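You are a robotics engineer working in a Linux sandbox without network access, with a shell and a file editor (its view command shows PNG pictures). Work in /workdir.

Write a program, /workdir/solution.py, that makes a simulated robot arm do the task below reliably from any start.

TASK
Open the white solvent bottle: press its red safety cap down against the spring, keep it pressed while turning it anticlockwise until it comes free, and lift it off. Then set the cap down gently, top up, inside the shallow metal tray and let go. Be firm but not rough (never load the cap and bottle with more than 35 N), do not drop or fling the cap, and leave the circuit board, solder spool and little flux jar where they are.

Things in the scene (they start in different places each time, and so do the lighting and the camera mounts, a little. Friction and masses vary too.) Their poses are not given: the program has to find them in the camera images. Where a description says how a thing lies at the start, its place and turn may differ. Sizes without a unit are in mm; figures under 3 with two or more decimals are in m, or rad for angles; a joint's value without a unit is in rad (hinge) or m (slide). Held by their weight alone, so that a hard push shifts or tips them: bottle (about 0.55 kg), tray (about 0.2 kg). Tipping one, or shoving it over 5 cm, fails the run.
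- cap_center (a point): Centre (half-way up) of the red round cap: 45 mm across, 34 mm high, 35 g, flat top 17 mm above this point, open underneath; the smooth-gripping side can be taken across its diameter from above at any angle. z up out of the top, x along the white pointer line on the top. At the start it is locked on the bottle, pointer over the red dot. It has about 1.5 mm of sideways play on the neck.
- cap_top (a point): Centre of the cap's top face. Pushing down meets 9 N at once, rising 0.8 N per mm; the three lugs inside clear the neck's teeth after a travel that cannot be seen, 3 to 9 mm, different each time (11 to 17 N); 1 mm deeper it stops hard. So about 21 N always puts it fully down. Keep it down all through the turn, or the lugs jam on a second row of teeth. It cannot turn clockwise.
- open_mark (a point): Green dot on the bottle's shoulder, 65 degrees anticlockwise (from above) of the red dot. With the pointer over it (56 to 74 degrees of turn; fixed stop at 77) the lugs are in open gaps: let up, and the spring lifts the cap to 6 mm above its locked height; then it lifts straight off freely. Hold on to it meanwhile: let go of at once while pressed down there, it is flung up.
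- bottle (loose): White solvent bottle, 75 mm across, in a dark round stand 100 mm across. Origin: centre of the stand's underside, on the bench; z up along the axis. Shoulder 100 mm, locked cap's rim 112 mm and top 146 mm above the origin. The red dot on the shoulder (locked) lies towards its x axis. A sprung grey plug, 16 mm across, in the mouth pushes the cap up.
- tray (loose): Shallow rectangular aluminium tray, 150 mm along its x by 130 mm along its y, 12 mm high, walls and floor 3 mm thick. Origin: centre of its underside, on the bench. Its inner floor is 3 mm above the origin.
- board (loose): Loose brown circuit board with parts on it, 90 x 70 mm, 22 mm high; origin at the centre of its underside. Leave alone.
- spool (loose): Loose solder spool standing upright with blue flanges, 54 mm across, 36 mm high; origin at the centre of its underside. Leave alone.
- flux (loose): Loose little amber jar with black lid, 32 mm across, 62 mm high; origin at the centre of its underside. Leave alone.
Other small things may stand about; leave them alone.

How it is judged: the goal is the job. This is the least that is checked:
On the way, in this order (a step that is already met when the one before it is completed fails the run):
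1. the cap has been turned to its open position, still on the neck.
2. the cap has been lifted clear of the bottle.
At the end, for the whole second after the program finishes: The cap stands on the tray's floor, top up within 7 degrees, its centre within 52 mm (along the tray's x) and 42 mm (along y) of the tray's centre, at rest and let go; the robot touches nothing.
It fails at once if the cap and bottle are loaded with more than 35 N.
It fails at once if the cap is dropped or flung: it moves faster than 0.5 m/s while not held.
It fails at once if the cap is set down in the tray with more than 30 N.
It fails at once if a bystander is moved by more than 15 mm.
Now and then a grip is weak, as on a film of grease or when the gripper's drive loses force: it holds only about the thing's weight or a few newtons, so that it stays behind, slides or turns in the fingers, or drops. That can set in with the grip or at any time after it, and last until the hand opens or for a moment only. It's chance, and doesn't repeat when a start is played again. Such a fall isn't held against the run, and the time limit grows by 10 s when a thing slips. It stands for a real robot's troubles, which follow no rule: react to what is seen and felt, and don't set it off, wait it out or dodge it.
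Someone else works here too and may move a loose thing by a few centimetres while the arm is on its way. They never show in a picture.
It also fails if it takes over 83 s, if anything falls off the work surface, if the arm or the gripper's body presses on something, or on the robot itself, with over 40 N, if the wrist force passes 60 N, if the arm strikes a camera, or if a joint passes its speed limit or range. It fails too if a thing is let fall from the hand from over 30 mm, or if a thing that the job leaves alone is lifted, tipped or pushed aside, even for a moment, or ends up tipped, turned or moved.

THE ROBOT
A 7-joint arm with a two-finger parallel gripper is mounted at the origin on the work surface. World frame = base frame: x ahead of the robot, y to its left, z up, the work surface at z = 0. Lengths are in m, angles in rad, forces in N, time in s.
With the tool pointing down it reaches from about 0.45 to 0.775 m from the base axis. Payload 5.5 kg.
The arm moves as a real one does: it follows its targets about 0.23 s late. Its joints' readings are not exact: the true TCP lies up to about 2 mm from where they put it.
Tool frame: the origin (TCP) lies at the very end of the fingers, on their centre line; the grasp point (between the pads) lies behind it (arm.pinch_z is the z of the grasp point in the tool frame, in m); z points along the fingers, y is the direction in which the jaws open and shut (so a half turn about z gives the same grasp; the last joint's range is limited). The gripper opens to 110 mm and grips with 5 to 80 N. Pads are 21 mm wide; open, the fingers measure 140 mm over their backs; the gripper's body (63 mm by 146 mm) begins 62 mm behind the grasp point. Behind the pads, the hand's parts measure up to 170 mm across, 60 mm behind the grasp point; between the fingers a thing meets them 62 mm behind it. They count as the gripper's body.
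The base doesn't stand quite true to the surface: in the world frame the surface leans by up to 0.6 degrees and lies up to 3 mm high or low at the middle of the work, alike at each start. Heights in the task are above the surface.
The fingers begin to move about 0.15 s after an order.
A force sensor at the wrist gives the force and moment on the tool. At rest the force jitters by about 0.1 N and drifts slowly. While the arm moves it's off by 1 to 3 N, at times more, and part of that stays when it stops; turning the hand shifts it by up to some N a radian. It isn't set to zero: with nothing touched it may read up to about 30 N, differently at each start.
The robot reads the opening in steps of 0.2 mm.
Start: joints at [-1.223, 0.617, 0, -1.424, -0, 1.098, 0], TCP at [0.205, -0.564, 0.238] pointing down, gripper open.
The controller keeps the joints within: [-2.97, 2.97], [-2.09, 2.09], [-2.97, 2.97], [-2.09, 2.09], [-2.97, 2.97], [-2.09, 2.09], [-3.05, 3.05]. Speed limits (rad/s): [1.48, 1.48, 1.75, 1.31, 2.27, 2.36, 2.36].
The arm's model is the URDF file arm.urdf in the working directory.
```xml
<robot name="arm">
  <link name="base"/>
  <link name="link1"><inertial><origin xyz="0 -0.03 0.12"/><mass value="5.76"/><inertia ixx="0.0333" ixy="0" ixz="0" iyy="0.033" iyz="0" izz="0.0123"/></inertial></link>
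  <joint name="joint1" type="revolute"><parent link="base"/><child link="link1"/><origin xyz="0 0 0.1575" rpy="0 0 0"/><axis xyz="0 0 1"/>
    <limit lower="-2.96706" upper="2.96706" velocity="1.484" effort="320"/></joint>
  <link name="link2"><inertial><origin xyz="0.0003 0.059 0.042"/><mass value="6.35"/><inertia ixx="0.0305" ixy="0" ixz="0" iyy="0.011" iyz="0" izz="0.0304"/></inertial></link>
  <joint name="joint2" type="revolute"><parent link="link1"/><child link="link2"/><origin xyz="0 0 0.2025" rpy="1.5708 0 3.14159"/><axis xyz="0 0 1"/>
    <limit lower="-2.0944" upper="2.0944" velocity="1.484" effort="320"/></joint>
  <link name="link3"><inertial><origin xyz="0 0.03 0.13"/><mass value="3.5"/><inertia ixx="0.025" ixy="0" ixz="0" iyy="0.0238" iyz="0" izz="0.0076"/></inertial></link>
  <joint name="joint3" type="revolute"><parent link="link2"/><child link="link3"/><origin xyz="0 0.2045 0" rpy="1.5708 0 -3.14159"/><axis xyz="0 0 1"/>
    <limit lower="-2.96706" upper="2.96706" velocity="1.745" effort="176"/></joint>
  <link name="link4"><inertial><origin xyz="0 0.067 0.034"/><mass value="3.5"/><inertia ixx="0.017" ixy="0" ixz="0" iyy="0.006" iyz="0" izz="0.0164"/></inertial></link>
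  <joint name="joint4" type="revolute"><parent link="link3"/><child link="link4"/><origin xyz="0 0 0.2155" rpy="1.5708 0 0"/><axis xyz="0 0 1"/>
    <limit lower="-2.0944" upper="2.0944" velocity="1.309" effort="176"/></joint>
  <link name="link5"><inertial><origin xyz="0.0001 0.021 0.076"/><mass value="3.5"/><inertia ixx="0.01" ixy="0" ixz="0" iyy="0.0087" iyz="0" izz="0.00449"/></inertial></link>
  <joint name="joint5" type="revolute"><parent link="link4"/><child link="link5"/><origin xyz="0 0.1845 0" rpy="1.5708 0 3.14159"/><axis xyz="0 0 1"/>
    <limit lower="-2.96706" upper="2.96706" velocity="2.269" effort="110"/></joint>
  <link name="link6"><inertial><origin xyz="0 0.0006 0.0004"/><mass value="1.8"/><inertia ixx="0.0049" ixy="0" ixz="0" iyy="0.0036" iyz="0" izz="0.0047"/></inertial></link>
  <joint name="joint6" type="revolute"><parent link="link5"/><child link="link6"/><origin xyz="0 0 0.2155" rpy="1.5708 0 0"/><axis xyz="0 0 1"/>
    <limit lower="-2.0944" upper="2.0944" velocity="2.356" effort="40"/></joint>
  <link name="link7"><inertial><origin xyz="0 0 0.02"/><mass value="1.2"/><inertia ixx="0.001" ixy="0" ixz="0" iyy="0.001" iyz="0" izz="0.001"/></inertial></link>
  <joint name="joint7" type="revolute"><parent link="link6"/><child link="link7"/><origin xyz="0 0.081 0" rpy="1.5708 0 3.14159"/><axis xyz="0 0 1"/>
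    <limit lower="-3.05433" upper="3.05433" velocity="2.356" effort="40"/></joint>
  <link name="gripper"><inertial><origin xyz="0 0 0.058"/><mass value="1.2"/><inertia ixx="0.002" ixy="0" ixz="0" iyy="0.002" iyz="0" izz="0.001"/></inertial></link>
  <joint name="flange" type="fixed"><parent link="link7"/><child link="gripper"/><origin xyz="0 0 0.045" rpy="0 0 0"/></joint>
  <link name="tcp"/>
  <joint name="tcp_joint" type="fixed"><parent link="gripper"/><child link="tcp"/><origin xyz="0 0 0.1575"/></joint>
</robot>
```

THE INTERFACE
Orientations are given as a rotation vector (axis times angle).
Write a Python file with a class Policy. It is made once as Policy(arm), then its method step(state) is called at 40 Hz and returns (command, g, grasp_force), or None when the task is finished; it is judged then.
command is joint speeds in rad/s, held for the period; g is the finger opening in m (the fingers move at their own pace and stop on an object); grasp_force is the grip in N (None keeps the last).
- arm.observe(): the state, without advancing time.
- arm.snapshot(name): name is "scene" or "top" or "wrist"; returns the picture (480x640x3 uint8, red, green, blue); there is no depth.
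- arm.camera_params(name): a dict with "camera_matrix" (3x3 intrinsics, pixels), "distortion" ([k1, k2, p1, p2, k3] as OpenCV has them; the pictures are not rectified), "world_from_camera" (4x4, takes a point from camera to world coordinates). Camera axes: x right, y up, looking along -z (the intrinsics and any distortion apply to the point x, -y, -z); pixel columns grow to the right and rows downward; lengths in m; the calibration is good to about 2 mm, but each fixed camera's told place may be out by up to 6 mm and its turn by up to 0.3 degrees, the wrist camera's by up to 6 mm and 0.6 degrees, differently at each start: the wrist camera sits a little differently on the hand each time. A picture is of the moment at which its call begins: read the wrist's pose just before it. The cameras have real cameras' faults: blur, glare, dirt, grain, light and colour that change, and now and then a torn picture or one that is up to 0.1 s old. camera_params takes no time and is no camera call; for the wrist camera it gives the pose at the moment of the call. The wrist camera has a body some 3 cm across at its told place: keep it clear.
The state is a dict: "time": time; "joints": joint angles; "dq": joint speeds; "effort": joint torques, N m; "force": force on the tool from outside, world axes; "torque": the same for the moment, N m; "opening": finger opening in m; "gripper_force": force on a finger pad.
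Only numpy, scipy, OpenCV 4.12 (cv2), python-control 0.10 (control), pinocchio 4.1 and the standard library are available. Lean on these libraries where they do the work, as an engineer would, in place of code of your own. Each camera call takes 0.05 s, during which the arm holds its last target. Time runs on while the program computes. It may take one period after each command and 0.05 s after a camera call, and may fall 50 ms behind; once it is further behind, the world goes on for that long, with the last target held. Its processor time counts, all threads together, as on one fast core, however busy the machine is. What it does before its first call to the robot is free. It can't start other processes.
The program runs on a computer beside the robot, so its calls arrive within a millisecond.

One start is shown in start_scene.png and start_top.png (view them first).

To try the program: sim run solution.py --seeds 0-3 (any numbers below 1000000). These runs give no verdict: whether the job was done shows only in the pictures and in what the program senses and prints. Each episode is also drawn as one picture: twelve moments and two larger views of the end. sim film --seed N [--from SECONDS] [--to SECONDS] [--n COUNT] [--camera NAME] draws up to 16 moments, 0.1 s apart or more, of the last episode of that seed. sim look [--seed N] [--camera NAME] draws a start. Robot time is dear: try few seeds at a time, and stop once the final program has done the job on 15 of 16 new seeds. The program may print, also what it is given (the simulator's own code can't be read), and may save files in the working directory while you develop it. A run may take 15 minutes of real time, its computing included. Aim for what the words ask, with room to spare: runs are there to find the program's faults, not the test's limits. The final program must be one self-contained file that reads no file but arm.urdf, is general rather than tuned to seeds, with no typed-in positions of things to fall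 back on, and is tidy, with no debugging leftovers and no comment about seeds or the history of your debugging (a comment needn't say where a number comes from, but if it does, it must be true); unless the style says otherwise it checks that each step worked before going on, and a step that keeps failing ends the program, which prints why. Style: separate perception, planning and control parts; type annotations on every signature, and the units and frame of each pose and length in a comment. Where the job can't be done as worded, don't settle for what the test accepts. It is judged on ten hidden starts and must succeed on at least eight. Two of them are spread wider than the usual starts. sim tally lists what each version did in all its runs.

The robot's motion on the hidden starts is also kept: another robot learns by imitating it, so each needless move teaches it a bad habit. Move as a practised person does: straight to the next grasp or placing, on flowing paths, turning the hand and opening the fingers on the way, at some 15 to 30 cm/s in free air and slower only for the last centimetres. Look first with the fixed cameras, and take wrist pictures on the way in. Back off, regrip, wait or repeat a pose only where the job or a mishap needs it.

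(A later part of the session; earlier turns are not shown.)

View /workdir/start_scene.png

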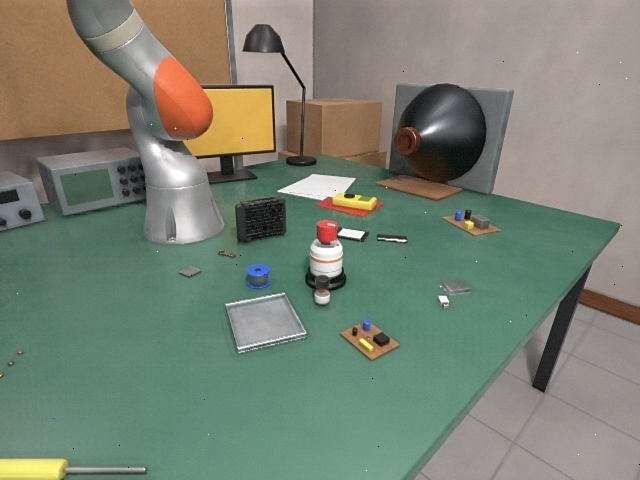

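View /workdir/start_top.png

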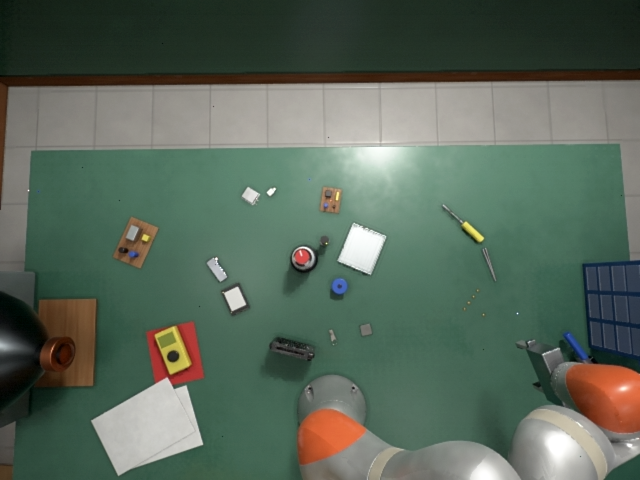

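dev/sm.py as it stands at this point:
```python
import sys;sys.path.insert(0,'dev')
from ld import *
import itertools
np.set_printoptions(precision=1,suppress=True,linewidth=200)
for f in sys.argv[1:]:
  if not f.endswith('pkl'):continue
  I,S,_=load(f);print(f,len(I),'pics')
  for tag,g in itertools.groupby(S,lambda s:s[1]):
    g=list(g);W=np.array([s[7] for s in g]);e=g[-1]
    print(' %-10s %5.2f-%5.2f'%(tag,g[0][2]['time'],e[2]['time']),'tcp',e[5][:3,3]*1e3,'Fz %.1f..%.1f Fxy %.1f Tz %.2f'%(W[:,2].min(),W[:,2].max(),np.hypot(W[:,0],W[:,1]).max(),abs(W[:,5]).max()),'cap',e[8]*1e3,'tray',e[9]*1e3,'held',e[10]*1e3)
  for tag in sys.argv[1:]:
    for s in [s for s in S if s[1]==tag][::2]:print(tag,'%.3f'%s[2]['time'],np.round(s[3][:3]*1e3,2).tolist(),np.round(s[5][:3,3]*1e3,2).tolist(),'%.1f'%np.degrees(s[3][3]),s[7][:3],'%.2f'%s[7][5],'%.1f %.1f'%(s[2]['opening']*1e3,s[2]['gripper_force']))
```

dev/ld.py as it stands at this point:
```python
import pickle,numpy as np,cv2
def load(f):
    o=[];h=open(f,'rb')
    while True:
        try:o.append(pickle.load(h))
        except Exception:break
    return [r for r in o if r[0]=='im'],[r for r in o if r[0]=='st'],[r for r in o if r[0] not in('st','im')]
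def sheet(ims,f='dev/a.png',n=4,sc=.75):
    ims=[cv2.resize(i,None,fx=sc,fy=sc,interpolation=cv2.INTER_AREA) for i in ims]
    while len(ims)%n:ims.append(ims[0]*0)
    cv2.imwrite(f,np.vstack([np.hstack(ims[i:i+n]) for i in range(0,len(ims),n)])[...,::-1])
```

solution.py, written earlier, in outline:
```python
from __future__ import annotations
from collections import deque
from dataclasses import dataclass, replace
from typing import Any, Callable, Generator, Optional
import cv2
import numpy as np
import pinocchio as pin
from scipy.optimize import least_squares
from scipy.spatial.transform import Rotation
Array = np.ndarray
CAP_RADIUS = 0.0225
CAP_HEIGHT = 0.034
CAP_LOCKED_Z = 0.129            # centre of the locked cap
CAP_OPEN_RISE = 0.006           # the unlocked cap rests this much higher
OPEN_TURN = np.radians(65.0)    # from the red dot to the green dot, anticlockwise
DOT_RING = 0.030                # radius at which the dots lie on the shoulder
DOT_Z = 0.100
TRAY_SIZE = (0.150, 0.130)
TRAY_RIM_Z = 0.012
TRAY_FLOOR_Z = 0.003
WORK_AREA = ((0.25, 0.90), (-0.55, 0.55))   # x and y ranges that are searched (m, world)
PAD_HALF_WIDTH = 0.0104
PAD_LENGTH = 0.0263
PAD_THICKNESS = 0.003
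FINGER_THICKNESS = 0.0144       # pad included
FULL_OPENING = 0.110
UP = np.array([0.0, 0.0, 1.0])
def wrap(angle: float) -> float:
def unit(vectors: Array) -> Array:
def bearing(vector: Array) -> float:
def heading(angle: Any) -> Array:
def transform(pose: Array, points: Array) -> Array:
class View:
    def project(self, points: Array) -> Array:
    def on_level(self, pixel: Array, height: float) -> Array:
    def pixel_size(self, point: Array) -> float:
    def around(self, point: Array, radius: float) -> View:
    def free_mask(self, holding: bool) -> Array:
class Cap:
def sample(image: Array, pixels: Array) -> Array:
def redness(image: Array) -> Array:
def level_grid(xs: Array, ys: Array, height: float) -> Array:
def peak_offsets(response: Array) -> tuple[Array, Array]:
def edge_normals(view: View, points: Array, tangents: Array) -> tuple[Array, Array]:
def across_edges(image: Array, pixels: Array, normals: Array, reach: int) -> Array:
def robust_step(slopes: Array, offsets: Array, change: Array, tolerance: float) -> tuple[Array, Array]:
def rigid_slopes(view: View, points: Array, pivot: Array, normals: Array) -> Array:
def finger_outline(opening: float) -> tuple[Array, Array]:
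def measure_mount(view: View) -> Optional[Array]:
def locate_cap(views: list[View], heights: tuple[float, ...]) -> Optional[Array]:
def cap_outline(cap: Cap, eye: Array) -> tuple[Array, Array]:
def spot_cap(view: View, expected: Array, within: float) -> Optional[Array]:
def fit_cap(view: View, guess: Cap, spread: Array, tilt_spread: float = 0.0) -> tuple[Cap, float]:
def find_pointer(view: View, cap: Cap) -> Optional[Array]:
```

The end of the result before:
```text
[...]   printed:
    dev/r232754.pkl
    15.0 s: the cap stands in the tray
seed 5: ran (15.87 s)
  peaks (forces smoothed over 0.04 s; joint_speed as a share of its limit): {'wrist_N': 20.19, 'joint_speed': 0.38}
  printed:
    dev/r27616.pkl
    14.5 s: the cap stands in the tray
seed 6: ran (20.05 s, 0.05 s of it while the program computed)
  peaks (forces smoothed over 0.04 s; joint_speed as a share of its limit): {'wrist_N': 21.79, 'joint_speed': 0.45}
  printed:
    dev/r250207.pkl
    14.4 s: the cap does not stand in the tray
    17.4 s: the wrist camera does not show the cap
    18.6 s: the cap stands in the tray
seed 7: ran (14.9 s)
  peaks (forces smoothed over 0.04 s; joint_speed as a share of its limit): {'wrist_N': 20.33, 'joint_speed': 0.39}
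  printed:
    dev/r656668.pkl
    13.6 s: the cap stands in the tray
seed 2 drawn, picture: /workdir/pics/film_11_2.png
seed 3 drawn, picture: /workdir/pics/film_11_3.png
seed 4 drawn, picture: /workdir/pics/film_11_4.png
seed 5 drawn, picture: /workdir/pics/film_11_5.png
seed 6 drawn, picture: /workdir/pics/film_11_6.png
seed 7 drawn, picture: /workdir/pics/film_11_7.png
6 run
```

```bash
cd /workdir; python3 dev/sm.py dev/r{781065,203262,232754,27616,250207,656668}.pkl; python3 -c "
import sys;sys.path.insert(0,'dev')
from ld import *
o=[]
for r in (367895,131353,781065,203262,232754,27616,250207,656668):
  I,S,_=load(f'dev/r{r}.pkl');W=[i for i in I if i[1]=='wrist']
  re=[i for i in W if i[2]=='reach_cap'];ca=[i for i in W if i[2]=='carry']
  o+=[W[0][5],re[-5][5],re[-1][5],ca[0][5],ca[-2][5],W[-1][5]]
sheet(o,n=6,sc=.5)"
```

View /workdir/dev/a.png

```text
dev/r781065.pkl 35 pics
 reach_cap   0.00- 4.70 tcp [616.7 204.2 124.5] Fz -16.9..-13.2 Fxy 7.7 Tz 0.07 cap [616.7 204.2 128.7] tray [ 597.8 -178.3] held [0. 0. 0.]
 grip_cap    4.78- 5.17 tcp [616.7 204.2 122.4] Fz -0.3..2.1 Fxy 0.8 Tz 0.01 cap [616.7 204.2 128.7] tray [ 597.8 -178.3] held [0. 0. 0.]
 press       5.20- 8.35 tcp [616.6 204.2 112.5] Fz 2.1..21.3 Fxy 3.7 Tz 0.01 cap [616.7 204.2 128.7] tray [ 597.8 -178.3] held [ 0.  -0.  -6.3]
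 turn        8.38-10.15 tcp [616.7 204.3 112.6] Fz 15.7..21.7 Fxy 3.7 Tz 0.05 cap [616.7 204.2 128.7] tray [ 597.8 -178.3] held [ 0.  -0.  -6.3]
 lift_cap   10.18-11.35 tcp [616.3 204.1 145.7] Fz -1.6..18.7 Fxy 2.7 Tz 0.07 cap [616.7 204.2 128.7] tray [ 597.8 -178.3] held [ 0.  -0.  -6.3]
 carry      11.38-13.60 tcp [ 609.  -180.3   41.1] Fz -2.4..1.8 Fxy 4.6 Tz 0.07 cap [616.7 204.2 128.7] tray [ 609.1 -183.6] held [ 0.  -0.  -6.3]
 set_down   13.62-15.05 tcp [ 609.1 -183.6   13.7] Fz -1.4..0.1 Fxy 1.1 Tz 0.07 cap [616.7 204.2 128.7] tray [ 609.1 -183.6] held [ 0.  -0.  -6.3]
 release    15.07-15.28 tcp [ 609.1 -183.6   13.3] Fz -0.2..13.4 Fxy 3.9 Tz 0.07 cap [ 609.1 -183.6   19.9] tray [ 609.1 -183.6] held [ 0.  -0.  -6.3]
 rise_to    15.30-16.20 tcp [ 609.2 -183.6   69.8] Fz -1.3..1.5 Fxy 1.0 Tz 0.07 cap [ 609.1 -183.6   19.9] tray [ 609.1 -183.6] held [ 0.  -0.  -6.3]
dev/r203262.pkl 32 pics
 reach_cap   0.00- 3.27 tcp [ 410.3 -146.2  125.6] Fz -2.0..2.4 Fxy 7.5 Tz 0.06 cap [ 410.1 -146.2  129.7] tray [442.1 184.6] held [0. 0. 0.]
 grip_cap    3.34- 3.74 tcp [ 410.2 -146.2  123.7] Fz -0.2..2.5 Fxy 1.1 Tz 0.02 cap [ 410.1 -146.2  129.7] tray [442.1 184.6] held [0. 0. 0.]
 press       3.77- 5.92 tcp [ 410.2 -146.2  116. ] Fz 2.5..25.0 Fxy 3.9 Tz 0.02 cap [ 410.1 -146.2  129.7] tray [442.1 184.6] held [ 0.1 -0.  -6. ]
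 turn        5.94- 7.62 tcp [ 410.3 -146.2  116. ] Fz 14.2..27.2 Fxy 4.5 Tz 0.04 cap [ 410.1 -146.2  129.7] tray [442.1 184.6] held [ 0.1 -0.  -6. ]
 lift_cap    7.64- 8.69 tcp [ 409.9 -146.   144.1] Fz -1.8..17.4 Fxy 2.0 Tz 0.04 cap [ 410.1 -146.2  129.7] tray [442.1 184.6] held [ 0.1 -0.  -6. ]
 carry       8.77-10.79 tcp [428.9 202.2  41.3] Fz -2.2..1.9 Fxy 3.9 Tz 0.04 cap [ 410.1 -146.2  129.7] tray [428.5 205.5] held [ 0.1 -0.  -6. ]
 set_down   10.82-12.22 tcp [428.4 205.5  14.9] Fz -1.6..-0.1 Fxy 0.9 Tz 0.04 cap [ 410.1 -146.2  129.7] tray [428.5 205.5] held [ 0.1 -0.  -6. ]
 release    12.24-12.44 tcp [428.5 205.5  14.5] Fz -0.1..12.7 Fxy 2.3 Tz 0.04 cap [428.3 205.5  20.7] tray [428.5 205.5] held [ 0.1 -0.  -6. ]
 rise_to    12.47-13.37 tcp [428.6 205.5  71. ] Fz -1.3..0.9 Fxy 1.5 Tz 0.04 cap [428.3 205.5  20.7] tray [428.5 205.5] held [ 0.1 -0.  -6. ]
dev/r232754.pkl 36 pics
 reach_cap   0.00- 4.90 tcp [626.4 287.5 124.3] Fz -6.3..-1.9 Fxy 14.7 Tz 0.10 cap [626.3 287.4 128. ] tray [500.5 -87.8] held [0. 0. 0.]
 grip_cap    4.97- 5.35 tcp [626.3 287.5 121.8] Fz -0.3..2.3 Fxy 0.6 Tz 0.01 cap [626.3 287.4 128. ] tray [500.5 -87.8] held [0. 0. 0.]
 press       5.38- 7.50 tcp [626.3 287.5 114.5] Fz 2.4..18.6 Fxy 3.6 Tz 0.01 cap [626.3 287.4 128. ] tray [500.5 -87.8] held [ 0.  -0.  -6.3]
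 turn        7.53- 9.28 tcp [626.4 287.5 114.6] Fz 13.6..19.6 Fxy 3.4 Tz 0.07 cap [626.3 287.4 128. ] tray [500.5 -87.8] held [ 0.  -0.  -6.3]
 lift_cap    9.30-10.30 tcp [626.  287.3 140.6] Fz -1.7..16.3 Fxy 2.6 Tz 0.09 cap [626.3 287.4 128. ] tray [500.5 -87.8] held [ 0.  -0.  -6.3]
 carry      10.32-12.68 tcp [503.1 -86.3  34.8] Fz -2.5..2.8 Fxy 4.1 Tz 0.09 cap [626.3 287.4 128. ] tray [505.2 -89.5] held [ 0.  -0.  -6.3]
 set_down   12.70-13.85 tcp [505.1 -89.5  13.7] Fz -0.9..0.3 Fxy 0.6 Tz 0.09 cap [626.3 287.4 128. ] tray [505.2 -89.5] held [ 0.  -0.  -6.3]
 release    13.88-14.07 tcp [505.1 -89.5  13.2] Fz 0.1..14.1 Fxy 2.7 Tz 0.09 cap [505.1 -89.5  19.8] tray [505.2 -89.5] held [ 0.  -0.  -6.3]
 rise_to    14.10-15.00 tcp [505.2 -89.5  69.7] Fz -1.6..1.3 Fxy 1.3 Tz 0.09 cap [505.1 -89.5  19.8] tray [505.2 -89.5] held [ 0.  -0.  -6.3]
dev/r27616.pkl 33 pics
 reach_cap   0.00- 3.08 tcp [ 555.  -309.1  124.4] Fz -3.5..-0.1 Fxy 14.9 Tz 0.37 cap [ 555.  -309.2  128.8] tray [564.1 137.5] held [0. 0. 0.]
 grip_cap    3.10- 3.50 tcp [ 555.  -309.2  122.9] Fz -0.2..1.8 Fxy 0.7 Tz 0.01 cap [ 555.  -309.2  128.8] tray [564.1 137.5] held [0. 0. 0.]
 press       3.52- 6.47 tcp [ 555.  -309.1  113.4] Fz 1.9..20.2 Fxy 3.5 Tz 0.02 cap [ 555.  -309.2  128.8] tray [564.1 137.5] held [-0.  -0.  -5.9]
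 turn        6.50- 8.25 tcp [ 555.1 -309.2  113.4] Fz 15.0..21.2 Fxy 3.5 Tz 0.58 cap [ 555.  -309.2  128.8] tray [564.1 137.5] held [-0.  -0.  -5.9]
 lift_cap    8.28- 9.45 tcp [ 554.7 -309.   148.5] Fz -2.1..17.7 Fxy 2.7 Tz 0.59 cap [ 555.  -309.2  128.8] tray [564.1 137.5] held [-0.  -0.  -5.9]
 carry       9.47-11.88 tcp [564.2 134.2  41.4] Fz -2.0..1.6 Fxy 3.7 Tz 0.58 cap [ 555.  -309.2  128.8] tray [564.1 137.5] held [-0.  -0.  -5.9]
 set_down   11.90-13.35 tcp [564.1 137.4  13.9] Fz -1.3..0.1 Fxy 0.7 Tz 0.58 cap [ 555.  -309.2  128.8] tray [564.1 137.5] held [-0.  -0.  -5.9]
 release    13.38-13.57 tcp [564.1 137.4  13.6] Fz -0.3..13.7 Fxy 3.4 Tz 0.59 cap [564.1 137.4  19.7] tray [564.1 137.5] held [-0.  -0.  -5.9]
 rise_to    13.60-14.50 tcp [564.2 137.5  70. ] Fz -1.8..0.9 Fxy 1.1 Tz 0.58 cap [564.1 137.4  19.7] tray [564.1 137.5] held [-0.  -0.  -5.9]
dev/r250207.pkl 47 pics
 reach_cap   0.00- 4.38 tcp [508.2 145.7 124.3] Fz 0.0..4.1 Fxy 17.5 Tz 0.56 cap [508.1 145.7 128.9] tray [ 591.9 -157.3] held [0. 0. 0.]
 grip_cap    4.45- 4.85 tcp [508.2 145.7 122.6] Fz -0.2..2.0 Fxy 0.7 Tz 0.01 cap [508.1 145.7 128.9] tray [ 591.9 -157.3] held [0. 0. 0.]
 press       4.88- 6.97 tcp [508.1 145.7 115.1] Fz 2.1..21.8 Fxy 3.9 Tz 0.01 cap [508.1 145.7 128.9] tray [ 591.9 -157.3] held [ 0.  -0.  -6.3]
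 turn        7.00- 8.78 tcp [508.2 145.8 115.1] Fz 14.0..23.3 Fxy 4.3 Tz 0.44 cap [508.1 145.7 128.9] tray [ 591.9 -157.3] held [ 0.  -0.  -6.3]
 lift_cap    8.80- 9.80 tcp [507.9 145.7 141.4] Fz -1.9..17.1 Fxy 2.7 Tz 0.45 cap [508.1 145.7 128.9] tray [ 591.9 -157.3] held [ 0.  -0.  -6.3]
 carry       9.82-11.75 tcp [ 591.2 -154.    41.6] Fz -1.4..1.8 Fxy 3.4 Tz 0.44 cap [508.1 145.7 128.9] tray [ 591.9 -157.3] held [ 0.  -0.  -6.3]
 set_down   11.78-13.25 tcp [ 591.9 -157.3   13.6] Fz -0.9..0.2 Fxy 0.9 Tz 0.43 cap [508.1 145.7 128.9] tray [ 591.9 -157.3] held [ 0.  -0.  -6.3]
 release    13.28-13.47 tcp [ 592.  -157.3   13.2] Fz -0.3..13.4 Fxy 3.8 Tz 0.43 cap [ 591.9 -157.3   19.7] tray [ 591.9 -157.3] held [ 0.  -0.  -6.3]
 rise_to    13.50-14.40 tcp [ 592.  -157.3   69.7] Fz -1.5..1.4 Fxy 1.0 Tz 0.43 cap [ 591.9 -157.3   19.7] tray [ 591.9 -157.3] held [ 0.  -0.  -6.3]
 go_above   14.43-15.38 tcp [ 591.6 -158.   109. ] Fz -1.7..1.0 Fxy 0.9 Tz 0.43 cap [ 587.2 -165.9   13.6] tray [ 591.9 -157.3] held [ 0.  -0.  -6.3]
 reach_cap  15.40-17.43 tcp [ 587.8 -163.2   11.6] Fz -1.0..2.6 Fxy 1.2 Tz 0.43 cap [ 587.8 -163.2   17.6] tray [ 591.9 -157.3] held [ 0.  -0.  -6.3]
 go_above   17.45-18.62 tcp [ 587.9 -163.2  107.7] Fz -2.3..1.3 Fxy 1.4 Tz 0.43 cap [ 587.8 -163.2   17.6] tray [ 591.9 -157.3] held [ 0.  -0.  -6.3]
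dev/r656668.pkl 34 pics
 reach_cap   0.00- 3.27 tcp [ 528.5 -200.9  124.5] Fz -0.6..3.0 Fxy 13.0 Tz 0.13 cap [ 528.5 -200.9  128.7] tray [486.8 265.9] held [0. 0. 0.]
 grip_cap    3.30- 3.67 tcp [ 528.5 -200.9  122.8] Fz -0.2..1.1 Fxy 0.5 Tz 0.04 cap [ 528.5 -201.   129.1] tray [486.8 265.9] held [0. 0. 0.]
 press       3.70- 5.80 tcp [ 528.5 -200.9  115.4] Fz 1.3..20.2 Fxy 3.4 Tz 0.04 cap [ 528.5 -201.   129.1] tray [486.8 265.9] held [-0.1 -0.  -6.3]
 turn        5.83- 7.58 tcp [ 528.6 -200.9  115.5] Fz 13.8..21.6 Fxy 4.2 Tz 0.04 cap [ 528.5 -201.   129.1] tray [486.8 265.9] held [-0.1 -0.  -6.3]
 lift_cap    7.60- 8.57 tcp [ 528.2 -200.7  142.6] Fz -2.4..16.3 Fxy 2.3 Tz 0.05 cap [ 528.5 -201.   129.1] tray [486.8 265.9] held [-0.1 -0.  -6.3]
 carry       8.60-11.12 tcp [487.1 263.5  35.7] Fz -2.5..2.6 Fxy 4.0 Tz 0.03 cap [ 528.5 -201.   129.1] tray [486.8 265.9] held [-0.1 -0.  -6.3]
 set_down   11.15-12.38 tcp [486.7 265.8  14.1] Fz -1.9..-0.0 Fxy 1.1 Tz 0.02 cap [ 528.5 -201.   129.1] tray [486.8 265.9] held [-0.1 -0.  -6.3]
 release    12.40-12.60 tcp [486.8 265.9  13.7] Fz -0.4..13.4 Fxy 3.5 Tz 0.02 cap [486.9 265.9  20.2] tray [486.8 265.9] held [-0.1 -0.  -6.3]
 rise_to    12.62-13.53 tcp [486.8 265.9  70.2] Fz -2.0..0.4 Fxy 1.1 Tz 0.03 cap [486.9 265.9  20.2] tray [486.8 265.9] held [-0.1 -0.  -6.3]
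```

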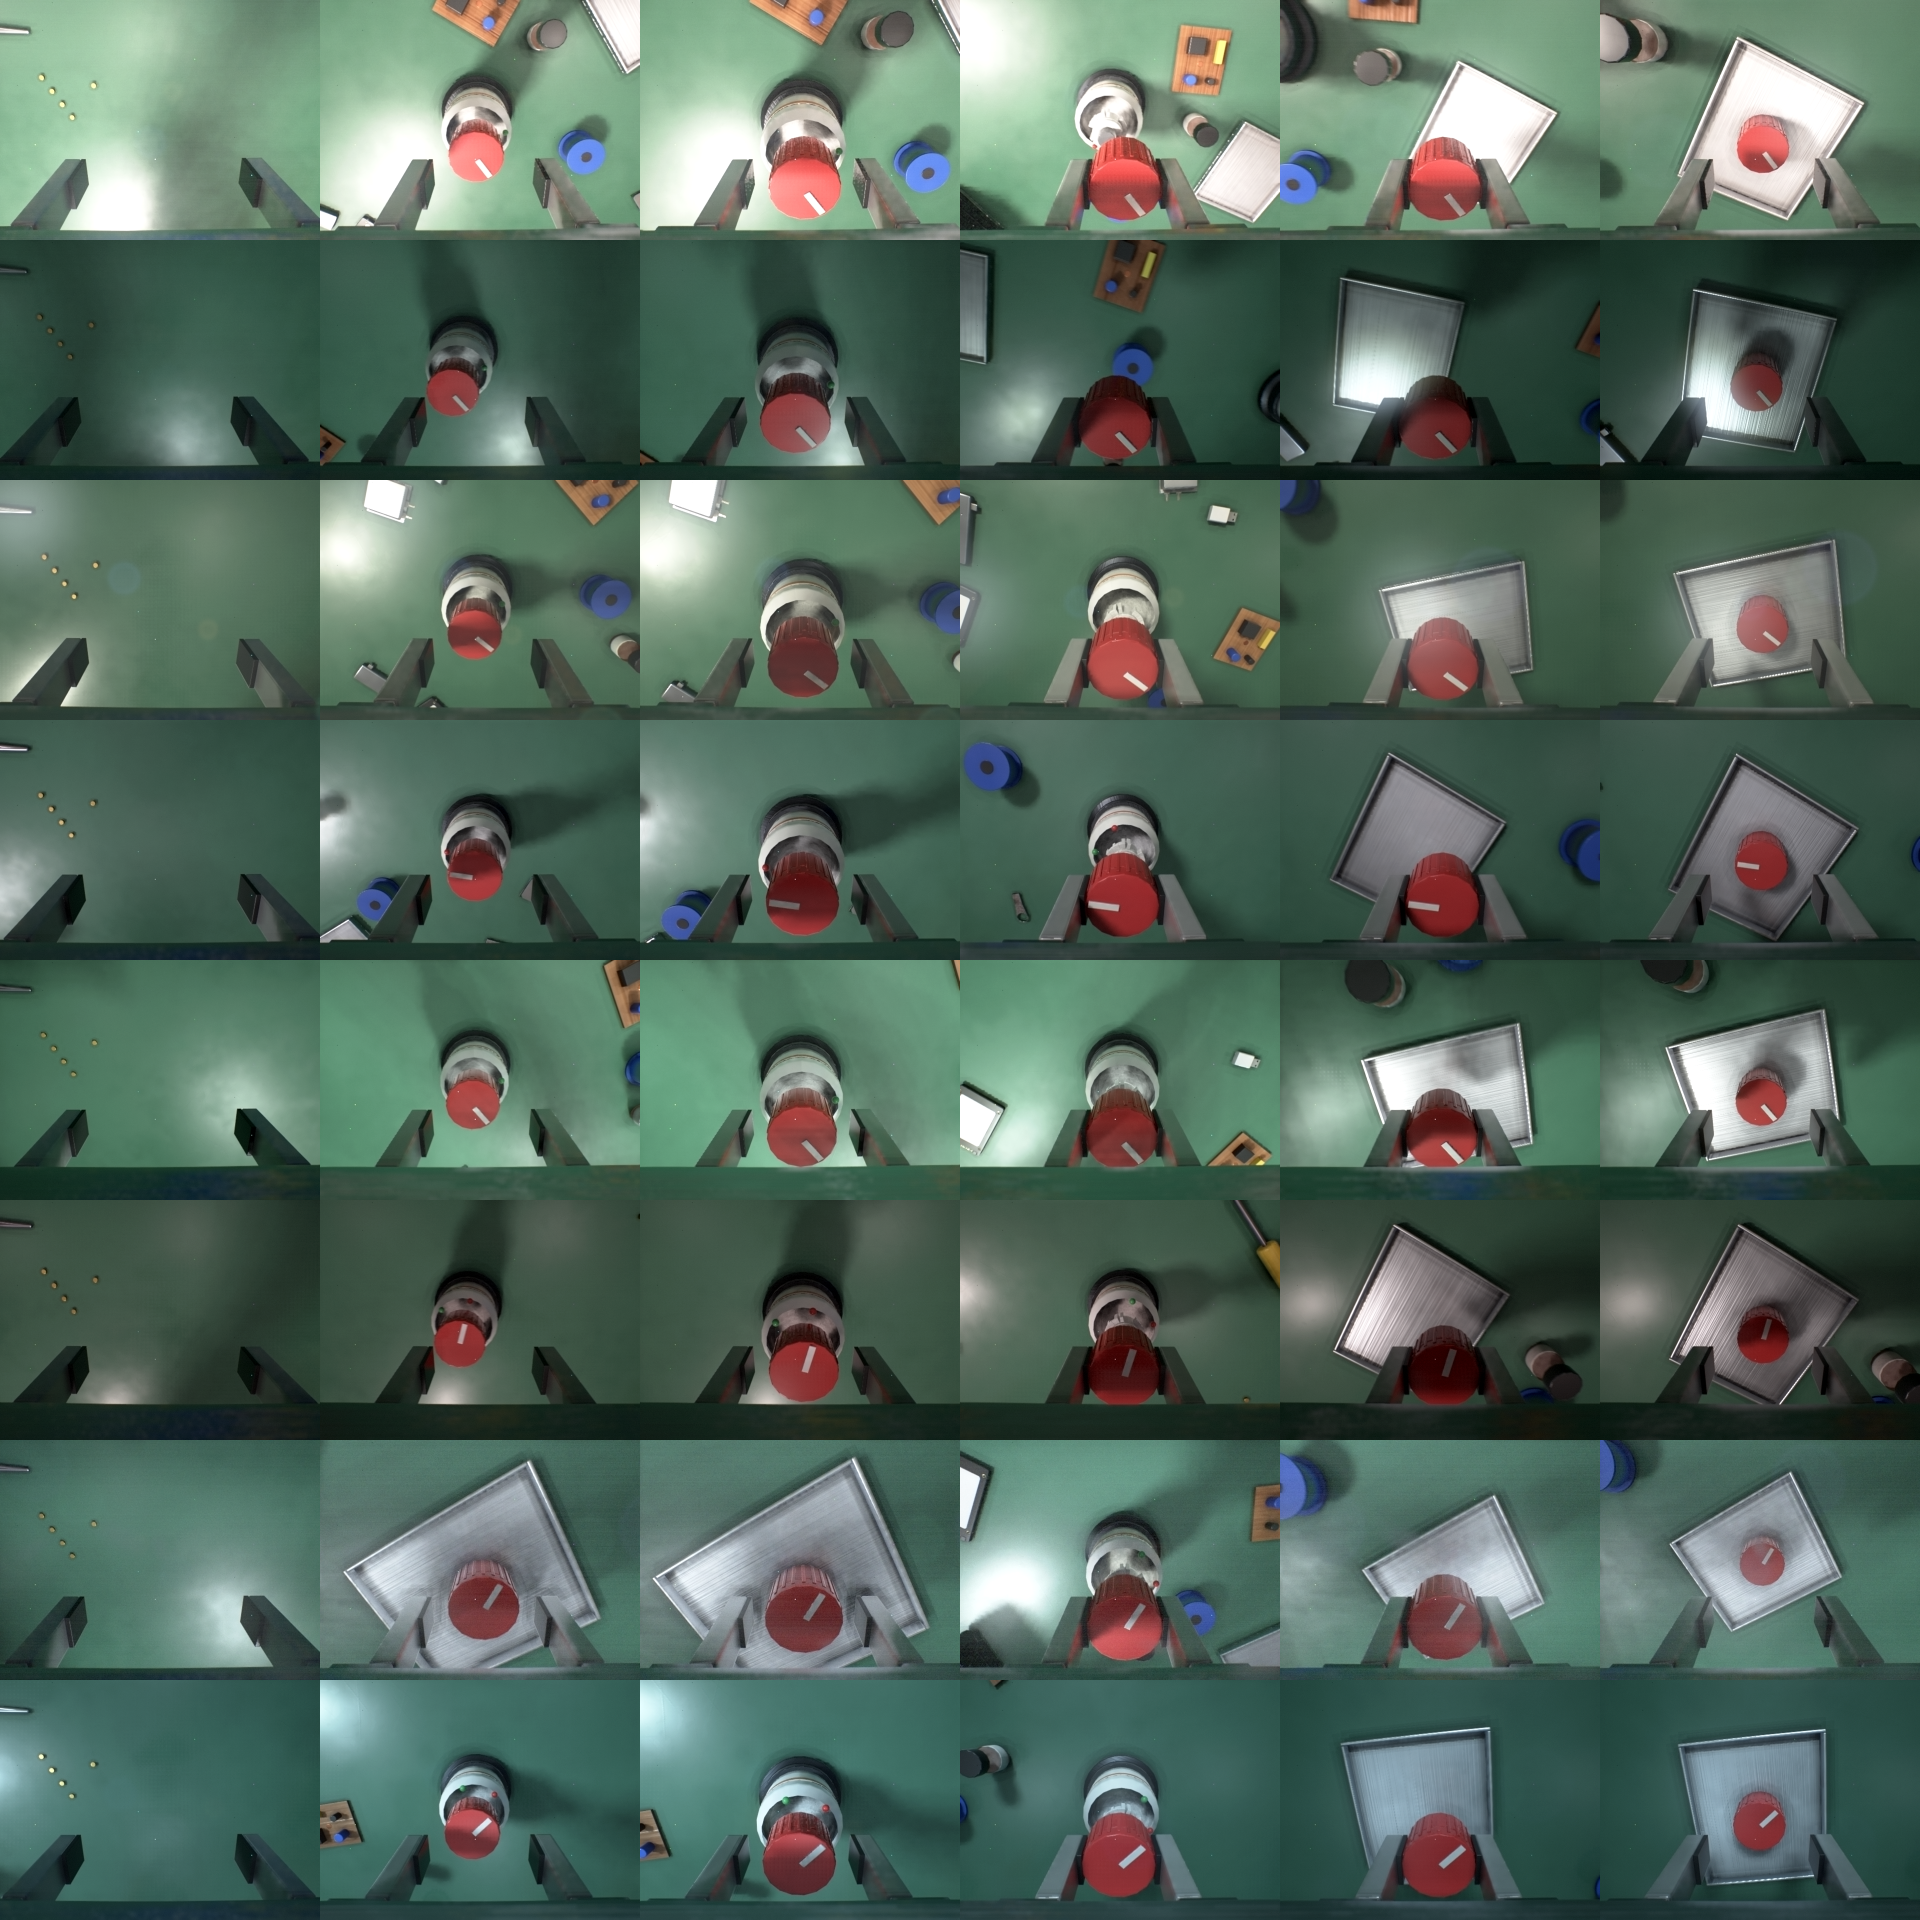

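```bash
cd /workdir; cat > dev/ev.py <<'E'
import sys,time;sys.path.insert(0,'dev');sys.path.insert(0,'.')
from ld import *
from solution import *
np.set_printoptions(precision=1,suppress=True,linewidth=220)
def V(i,M=None):
    p=i[4];v=View(i[5],p['camera_matrix'],p['distortion'],p['world_from_camera'])
    if i[1]=='wrist':
        v.tool=i[6];v.opening=i[3]['opening']
        if M is not None:v.pose=v.tool@M
    return v
def ov(v,cap):
    im=cv2.resize(v.image,None,fx=3,fy=3,interpolation=cv2.INTER_CUBIC)
    for p in v.project(cap.centre+cap_outline(cap,v.pose[:3,3])[0]):cv2.circle(im,tuple(np.int32(p*3+1.5).tolist()),1,(0,255,255),-1)
    c=np.int32(v.project(cap.centre)*3);return cv2.getRectSubPix(im,(480,480),tuple(map(float,c)))
def episode(r):
    I,S,_=load(f'dev/r{r}.pkl');W=[i for i in I if i[1]=='wrist']
    Ms=[measure_mount(V(i)) for i in W[:3]];M=[m for m in Ms if m is not None][0]
    return I,S,W,Ms,M
if __name__=='__main__':
  o=[]
  for r in sys.argv[1:]:
    I,S,W,Ms,M=episode(r);T0=np.linalg.inv(W[0][6])@W[0][4]['world_from_camera']
    print(r,[None if m is None else (m-T0)[:3,3]*1e3 for m in Ms])
    vs=[V(I[0]),V(I[1])];print(' survey',locate_cap(vs,(.135,))*1e3,find_tray(vs,np.mean(WORK_AREA,axis=1),.46,np.radians(np.arange(0,90,5)),.004)[1])
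    g=[s for s in S if s[1]=='grip_cap'][0];c=g[8];tg=g[2]['time'];L=[]
    for i in W[3:]:
        if i[3]['time']>tg:break
        v=V(i,M);p=spot_cap(v,c,.09)
        if p is None:L.append('-');continue
        cap,m=fit_cap(v,Cap(p,UP),np.array([.01,.01,.003]));L.append('%s%.2f'%((cap.centre-c)*1e3,m))
    print(' reach',*L);L=[];held=S[-1][10];ob=[s for s in S if s[1]=='press'][0][12]
    for i in W:
        if i[3]['time']>tg and i[3]['opening']<.047:
            v=V(i,M);cap,m=fit_cap(v,Cap(transform(v.tool,held),UP),np.array([.0005,.0005,.01]));p=find_pointer(v,cap)
            L.append('%.1f/%.2f/%s'%((transform(np.linalg.inv(v.tool),cap.centre)-held)[2]*1e3,m,p is not None and '%.0f'%np.degrees(wrap(bearing(p)-bearing(-v.tool[:3,0])))))
            if i[2] in('grip_cap','turn') and p is not None:
                d=find_open_bearing(v,np.r_[cap.centre[:2],c[2]],ob);L.append('<dot %s>'%(d and round(np.degrees(wrap(d-bearing(p))),1)))
    print(' held',*L);L=[];tr=S[-1][9]
    for i in I:
        if i[2]=='carry' and np.linalg.norm(i[6][:2,3]-tr)<.2:
            t,sc=find_tray([V(i,M)],tr,.07,np.radians(np.arange(0,90,5)),.0025,True);L.append('%s%s%.2f'%(i[1][0],(t.centre-tr)*1e3,sc))
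    print(' tray',*L)
    tu=[s for s in S if s[1]=='turn'];print(' eff7',np.round([s[2]['effort'][6] for s in tu[::6]],2).tolist(),'Tz',np.round([s[7][5] for s in tu[::6]],2).tolist())
    k=S.index(tu[0]) if 0 else [j for j,s in enumerate(S) if s[1]=='turn'][0];print(' Fz',np.array([s[7][2] for s in S[k-5:k+16]]))
    i=[i for i in W if i[2]=='rise_to'][0];v=V(i,M);e=[s for s in S if s[1]=='rise_to'][0][8]
    p=spot_cap(v,e,.05);cap,m=fit_cap(v,Cap(p,UP),np.full(3,.01));print(' end',(p-e)*1e3,(cap.centre-e)*1e3,m,find_pointer(v,cap) is not None);o.append(ov(v,cap))
  sheet(o,n=4,sc=1)
E
python3 dev/ev.py 367895 131353 781065 203262 232754 27616 250207 656668
```

View /workdir/dev/a.png

```text
367895 [array([-3.9,  3.4,  1.4]), array([-3.8,  3.3,  1.6]), array([-3.9,  3.1,  1.5])]
 survey [542.  70. 135.] 0.8088414072990417
 reach - [ 2.3  2.1 -2.1]0.93 [ 1.6  1.8 -2.5]0.90 [ 0.7  0.8 -2.1]0.86 [ 0.2  0.2 -1.5]0.84 [ 0.3 -0.1 -0.4]0.89 [ 0.3 -0.1 -0. ]0.92 [ 0.2 -0.   0.2]0.95 [ 0.  -0.   0.2]0.92 [ 0.1 -0.1  0.3]0.92
 held -0.2/0.96/-147 <dot 64.7> 0.0/0.87/-147 <dot None> 0.0/0.98/-147 -0.0/0.96/-147 -0.1/1.00/-147 0.0/0.94/-147 0.1/0.96/-147 0.2/0.96/-147
 tray w[-1.1 -5.5]0.63 w[-1.1 -5.5]0.59 w[ 1.9 -7.2]0.54 w[ 4.4 -6.6]0.53 w[ 2.9 -2. ]0.57
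 eff7 [0.02, -0.64, -1.06, -0.47, -0.19, -0.09, -0.04, -0.06, 0.15, 0.45, 0.54, 0.47] Tz [0.0, -0.03, -0.02, -0.01, 0.01, 0.02, 0.04, 0.05, 0.08, 0.09, 0.09, 0.09]
 Fz [13.4 13.5 13.7 13.6 13.7 17.6 20.4 21.5 20.4 17.9 16.1 14.6 13.8 13.8 13.9 14.  13.6 13.4 13.9 13.9 14.2]
 end [-2.1 -1.5 -0. ] [-0.4 -0.3 -2.1] 0.9473684210526315 True
131353 [array([-2.8, -2.7,  0.2]), array([-2.7, -3. ,  0.2]), array([-2.8, -2.9,  0.4])]
 survey [ 530. -274.  135.] 0.8053790926933289
 reach - [ 3.1  1.7 -3.1]0.95 [ 1.8  0.7 -1.9]0.96 [ 0.8 -0.1 -0.6]0.89 [ 0.2 -0.2 -1. ]0.86 [ 0.  -0.1 -0.7]0.86 [-0.  -0.  -0.4]0.86 [ 0.  -0.   0.1]0.87 [0.  0.  0.2]0.83
 held -0.2/0.89/-143 <dot 66.4> -0.4/0.89/-143 <dot None> -0.5/0.91/-143 -0.5/0.96/-143 -0.6/0.96/-143 -0.6/0.94/-143 -0.6/0.94/-143 -0.5/0.94/-143
 tray w[-2.1  5.2]0.63 w[-1.8  7.7]0.75 w[-1.8  7.7]0.64 w[-2.1  5.2]0.57
 eff7 [-0.03, -0.67, -1.06, -0.48, -0.19, -0.09, -0.06, -0.04, 0.03, 0.46, 0.57, 0.49] Tz [0.0, -0.0, -0.01, 0.01, 0.02, 0.05, 0.07, 0.09, 0.1, 0.12, 0.13, 0.13]
 Fz [15.4 15.6 15.2 15.4 15.3 18.  19.8 20.7 18.9 17.1 15.8 15.3 15.2 15.4 15.2 15.3 15.4 14.8 15.2 15.  15. ]
 end [-0.7 -4.5  0. ] [-0.1 -0.1 -2.4] 0.9473684210526315 True
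781065 [array([-5.4,  0.9, -1.1]), array([-5.4,  1.1, -0.8]), array([-5.5,  1.1, -0.8])]
 survey [626. 202. 135.] 0.8587273955345154
 reach - [ 2.4  0.9 -0.5]0.93 [ 1.4  1.8 -2.1]0.91 [ 0.9  0.7 -1.3]0.90 [ 0.4  0.2 -1. ]0.87 [ 0.3  0.  -0.6]0.93 [ 0.2 -0.1 -0.4]0.93 [-0.1 -0.1 -0.4]0.99 [ 0.1 -0.1  0.2]0.96 [ 0.1 -0.1  0.2]0.91
 held -0.0/0.85/-132 <dot 67.1> 0.1/0.96/-133 <dot None> 0.1/0.94/-132 0.1/0.92/-133 0.1/0.94/-133 0.2/0.94/-133 0.2/0.92/-133 0.3/0.96/-132 0.1/0.94/-133 0.2/0.96/-133 -0.0/1.00/-133 0.1/0.98/-133 0.1/0.96/-132 0.2/0.96/-132 0.2/0.92/-133 0.1/0.96/-132 0.1/0.96/-133
 tray w[-12.4   3. ]0.35 s[0. 0.]0.89 w[ 2.4 -6.6]0.41 s[0. 0.]0.94 w[ 4.5 -2.1]0.48 w[ 3.5 -4.4]0.58 w[ 1.2 -3.3]0.61
 eff7 [-0.01, -0.7, -1.05, -0.49, -0.2, -0.12, -0.06, -0.03, -0.01, 0.42, 0.53, 0.5] Tz [-0.01, -0.04, -0.03, -0.01, -0.01, 0.01, 0.01, 0.01, 0.04, 0.03, 0.03, 0.03]
 Fz [16.4 16.4 16.8 19.7 21.3 21.7 19.7 18.  17.3 17.5 17.2 17.3 16.8 16.5 16.6 16.6 16.7 16.8 16.6 15.7 16.1]
 end [-0.8 -2.3 -0. ] [-0.3 -0.5 -2.2] 0.9736842105263158 True
203262 [array([-0.3,  1.4,  2. ]), array([-0.3,  1.3,  2. ]), array([-0.2,  1.2,  2.2])]
 survey [ 414. -150.  135.] 0.8781341910362244
 reach [3.1 1.  0.1]0.47 [16.4  1.8  0. ]0.00 [ 1.8  1.  -0.4]0.80 [ 0.9  1.  -1.5]0.91 [ 0.5  0.3 -1.1]0.92 [ 0.4 -0.1 -0.5]0.93 [ 0.2 -0.1 -0.3]0.95 [ 0.2 -0.1 -0. ]0.97 [-0.  0.  0.]0.96 [-0.   0.   0.1]0.92
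 held -0.1/0.96/83 <dot 62.8> -0.4/0.98/84 <dot 0.6> -0.3/0.98/84 -0.2/0.98/84 -0.2/0.98/83 0.1/0.94/83 0.2/0.98/83 0.2/0.96/83 0.1/0.96/83 -0.0/0.98/83 0.0/0.98/83 -0.1/0.98/83 -0.1/0.96/83 0.0/0.96/83 -0.0/0.94/83 0.1/0.96/83
 tray w[-2.3  0.9]0.62 w[-2.3  0.9]0.86 w[-3.8  4.1]0.68 w[-4.7  1.7]0.63 w[-4.7  1.7]0.61
 eff7 [-0.01, -0.67, -1.07, -0.47, -0.2, -0.08, -0.05, -0.04, 0.23, 0.49, 0.55, 0.41] Tz [-0.01, -0.02, -0.02, -0.02, -0.01, -0.01, -0.01, 0.0, -0.0, 0.0, 0.02, 0.01]
 Fz [14.7 14.6 14.7 21.6 25.  27.2 26.1 23.7 22.2 21.7 20.6 19.2 18.8 17.7 16.9 16.4 15.8 15.6 14.9 14.8 14.5]
 end [-2.5 -0.7 -0. ] [-0.1 -0.1 -1. ] 0.9736842105263158 True
232754 [array([ 0.1,  0.7, -5.2]), array([ 0.2,  0.5, -4.9]), array([ 0.2,  0.6, -5.1])]
 survey [626. 286. 135.] 0.8808910846710205
 reach - [ 1.6  4.1 -4.4]0.96 [ 1.3  1.8 -1.7]0.91 [ -8.7  12.6 -27.3]0.57 [ 0.3  0.2 -1. ]0.81 [-14.4   3.6 -24.9]0.55 [-13.6   1.6 -19.7]0.47 [-0.  -0.  -0.2]0.91 [0.1 0.  0.2]0.95 [ 0.1 -0.   0.1]0.89
 held 0.0/0.85/-143 <dot 66.4> -0.3/0.81/-143 <dot None> -0.3/0.81/-142 -0.2/0.77/-143 -0.2/0.85/-143 -0.1/0.83/-143 -0.3/0.79/-143 -0.0/0.81/-143 -0.2/0.83/-143 -0.4/0.81/-143 -0.0/0.79/-143 0.0/0.79/-143 0.0/0.79/-142 0.0/0.81/-143 0.1/0.87/-143 -0.1/0.83/-143 -0.2/0.74/-143
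 tray w[49.8 77.3]0.10 s[-14.1   5.1]0.86 w[15.  -2.8]0.17 s[-14.1   5.1]0.86 w[5.8 8.5]0.27 s[-14.1   5.1]0.85 w[0. 0.]0.54 w[-2.3  0.9]0.59 w[-2.3  0.9]0.60
 eff7 [-0.04, -0.68, -1.05, -0.45, -0.22, -0.1, -0.05, -0.03, 0.06, 0.42, 0.55, 0.48] Tz [-0.01, -0.02, -0.03, -0.01, 0.01, 0.03, 0.04, 0.04, 0.05, 0.06, 0.05, 0.06]
 Fz [14.4 14.3 14.4 17.3 18.6 19.6 17.6 15.9 15.4 15.2 15.2 15.1 14.8 14.6 14.2 14.3 14.1 14.3 14.5 14.5 14.3]
 end [-2.  -4.6 -0. ] [ 0.  -0.2 -1.4] 0.9210526315789473 True
27616 [array([ 3.1,  2.3, -3.1]), array([ 3.1,  2.2, -2.9]), array([ 3. ,  2.2, -3. ])]
 survey [ 554. -310.  135.] 0.8600930571556091
 reach [-10.8 -23.7   8.7]0.53 [ 2.9  0.7 -1.6]0.73 [ 1.1 -0.7  0.5]0.62 [ 1.  -0.2 -0.8]0.60 [ 0.3  0.1 -1. ]0.66 [ 0.1 -0.1 -0.5]0.71 [-0.   0.1 -0.4]0.70 [ 0.1 -0.1  0.2]0.68 [ 0.2 -0.2  0.6]0.71
 held -0.1/0.80/-16 <dot 65.8> -0.5/0.92/-15 <dot -1.2> -0.3/0.96/-15 -0.3/0.96/-15 -0.2/0.92/-16 -0.1/0.94/-15 0.1/0.90/-16 0.0/0.86/-15 0.0/0.90/-16 -0.2/0.92/-16 -0.3/1.00/-15 -0.3/1.00/-15 -0.3/0.98/-16 -0.5/1.00/-16 -0.7/0.84/-15 -0.1/0.96/-16 0.1/0.92/-16 -0.4/0.96/-16
 tray w[ 0.9 -3.4]0.64 w[2.1 4.5]0.83 w[1.1 2.3]0.65 w[1.1 2.3]0.60 w[0. 0.]0.57
 eff7 [0.0, -0.68, -1.05, -0.48, -0.19, -0.09, -0.07, -0.05, 0.06, 0.44, 0.51, 0.49] Tz [0.02, -0.03, -0.03, -0.08, -0.12, -0.21, -0.27, -0.35, -0.42, -0.48, -0.53, -0.56]
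 Fz [15.6 15.7 15.7 18.6 20.2 21.2 19.3 17.4 17.  16.5 16.7 16.5 16.4 16.3 16.2 15.9 15.5 15.7 15.4 15.1 15.5]
 end [-4.9 -1.1  0. ] [-0.3 -0.2 -1.4] 0.9868421052631579 True
250207 [array([-0.4,  3.3,  3.5]), array([-0.4,  2.9,  3.7]), array([-0.4,  3.1,  3.6])]
 survey [510. 142. 135.] 0.7805088758468628
 reach - [ 1.7  2.8 -2.7]0.98 [ 1.3  1.3 -1.4]0.92 [ 0.8  0.7 -1.2]0.86 [ 0.2  0.2 -1.6]0.82 [ 0.2  0.  -1.1]0.88 [ 0.1 -0.1 -0.6]0.88 [ 0.1 -0.  -0.3]0.86 [0.1 0.  0.1]0.86 [0.  0.  0.2]0.84
 held -0.2/0.91/-31 <dot 67.8> -0.4/0.91/-30 <dot -2.3> -0.4/0.90/-30 -0.3/0.91/-30 -0.5/0.91/-30 -0.3/0.92/-30 -0.3/0.87/-30 -0.3/0.87/-30 -0.5/0.92/-31 -0.4/0.89/-31 -0.3/0.91/-31 -0.0/0.85/-31 0.1/0.87/-30 -0.0/0.91/-30 0.1/0.89/-30
 tray w[-2.9 -2. ]0.54 w[-2.9 -2. ]0.47 w[-4.9  0.9]0.52 w[-4.9  0.9]0.58 w[-4.9  0.9]0.60
 eff7 [-0.02, -0.64, -1.01, -0.45, -0.17, -0.08, -0.02, -0.08, -0.04, 0.34, 0.53, 0.5] Tz [-0.0, -0.01, -0.02, -0.04, -0.06, -0.1, -0.15, -0.2, -0.26, -0.31, -0.36, -0.41]
 Fz [14.3 14.5 14.8 19.  21.8 23.3 21.7 19.4 18.7 18.3 18.  17.  17.1 16.1 15.5 15.  15.  15.6 14.9 15.  14.7]
 end [-2.  -4.2  0. ] [ -6.6 -10.2 -20.4] 0.6578947368421053 True
656668 [array([-0.5, -1.5,  0.5]), array([-0.6, -1.3,  0.9]), array([-0.9, -1.1,  0.9])]
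 survey [ 530. -202.  135.] 0.8113073706626892
 reach [ -1.2 -15.4  -0.8]0.00 [ 2.8  1.1 -1.7]1.00 [ 2.   1.1 -2.1]1.00 [ 1.   0.5 -1.2]0.90 [ 0.4  0.2 -1.1]0.90 [ 0.2 -0.  -0.7]0.93 [ 0.1 -0.1 -0.3]0.95 [ 0.1  0.  -0.1]1.00 [ 0.1 -0.2  0.3]0.97 [ 0.1 -0.2  0.3]0.96
 held -0.2/0.96/-47 <dot 66.5> -0.8/1.00/-46 <dot -1.5> -0.7/0.98/-46 -0.5/0.98/-46 -0.5/0.96/-46 -0.3/0.94/-46 -0.3/0.92/-46 -0.4/0.94/-47 -0.6/0.96/-46 -0.7/0.98/-46 -0.8/0.98/-46 -0.8/0.94/-46 -0.9/0.98/-46 -0.9/0.98/-47 -0.7/0.98/-46 -0.7/0.96/-47 -0.5/0.96/-47 -0.3/0.96/-47
 tray w[0. 0.]0.54 w[0. 0.]0.73 w[2.3 0.9]0.73 w[2.3 0.9]0.59 w[2.3 0.9]0.57 w[ 3.2 -1.5]0.57
 eff7 [-0.0, -0.67, -1.04, -0.49, -0.18, -0.08, -0.08, -0.02, 0.04, 0.4, 0.53, 0.5] Tz [-0.01, -0.04, -0.03, -0.02, -0.01, -0.01, -0.02, -0.02, -0.01, -0.03, -0.03, -0.04]
 Fz [13.8 14.1 14.3 18.  20.2 21.6 20.3 18.  17.3 16.8 16.3 16.1 15.4 15.1 14.4 14.2 14.5 13.9 13.9 13.8 14.1]
 end [-3.  -1.2 -0. ] [ 0.2 -0.  -1. ] 1.0 True
```

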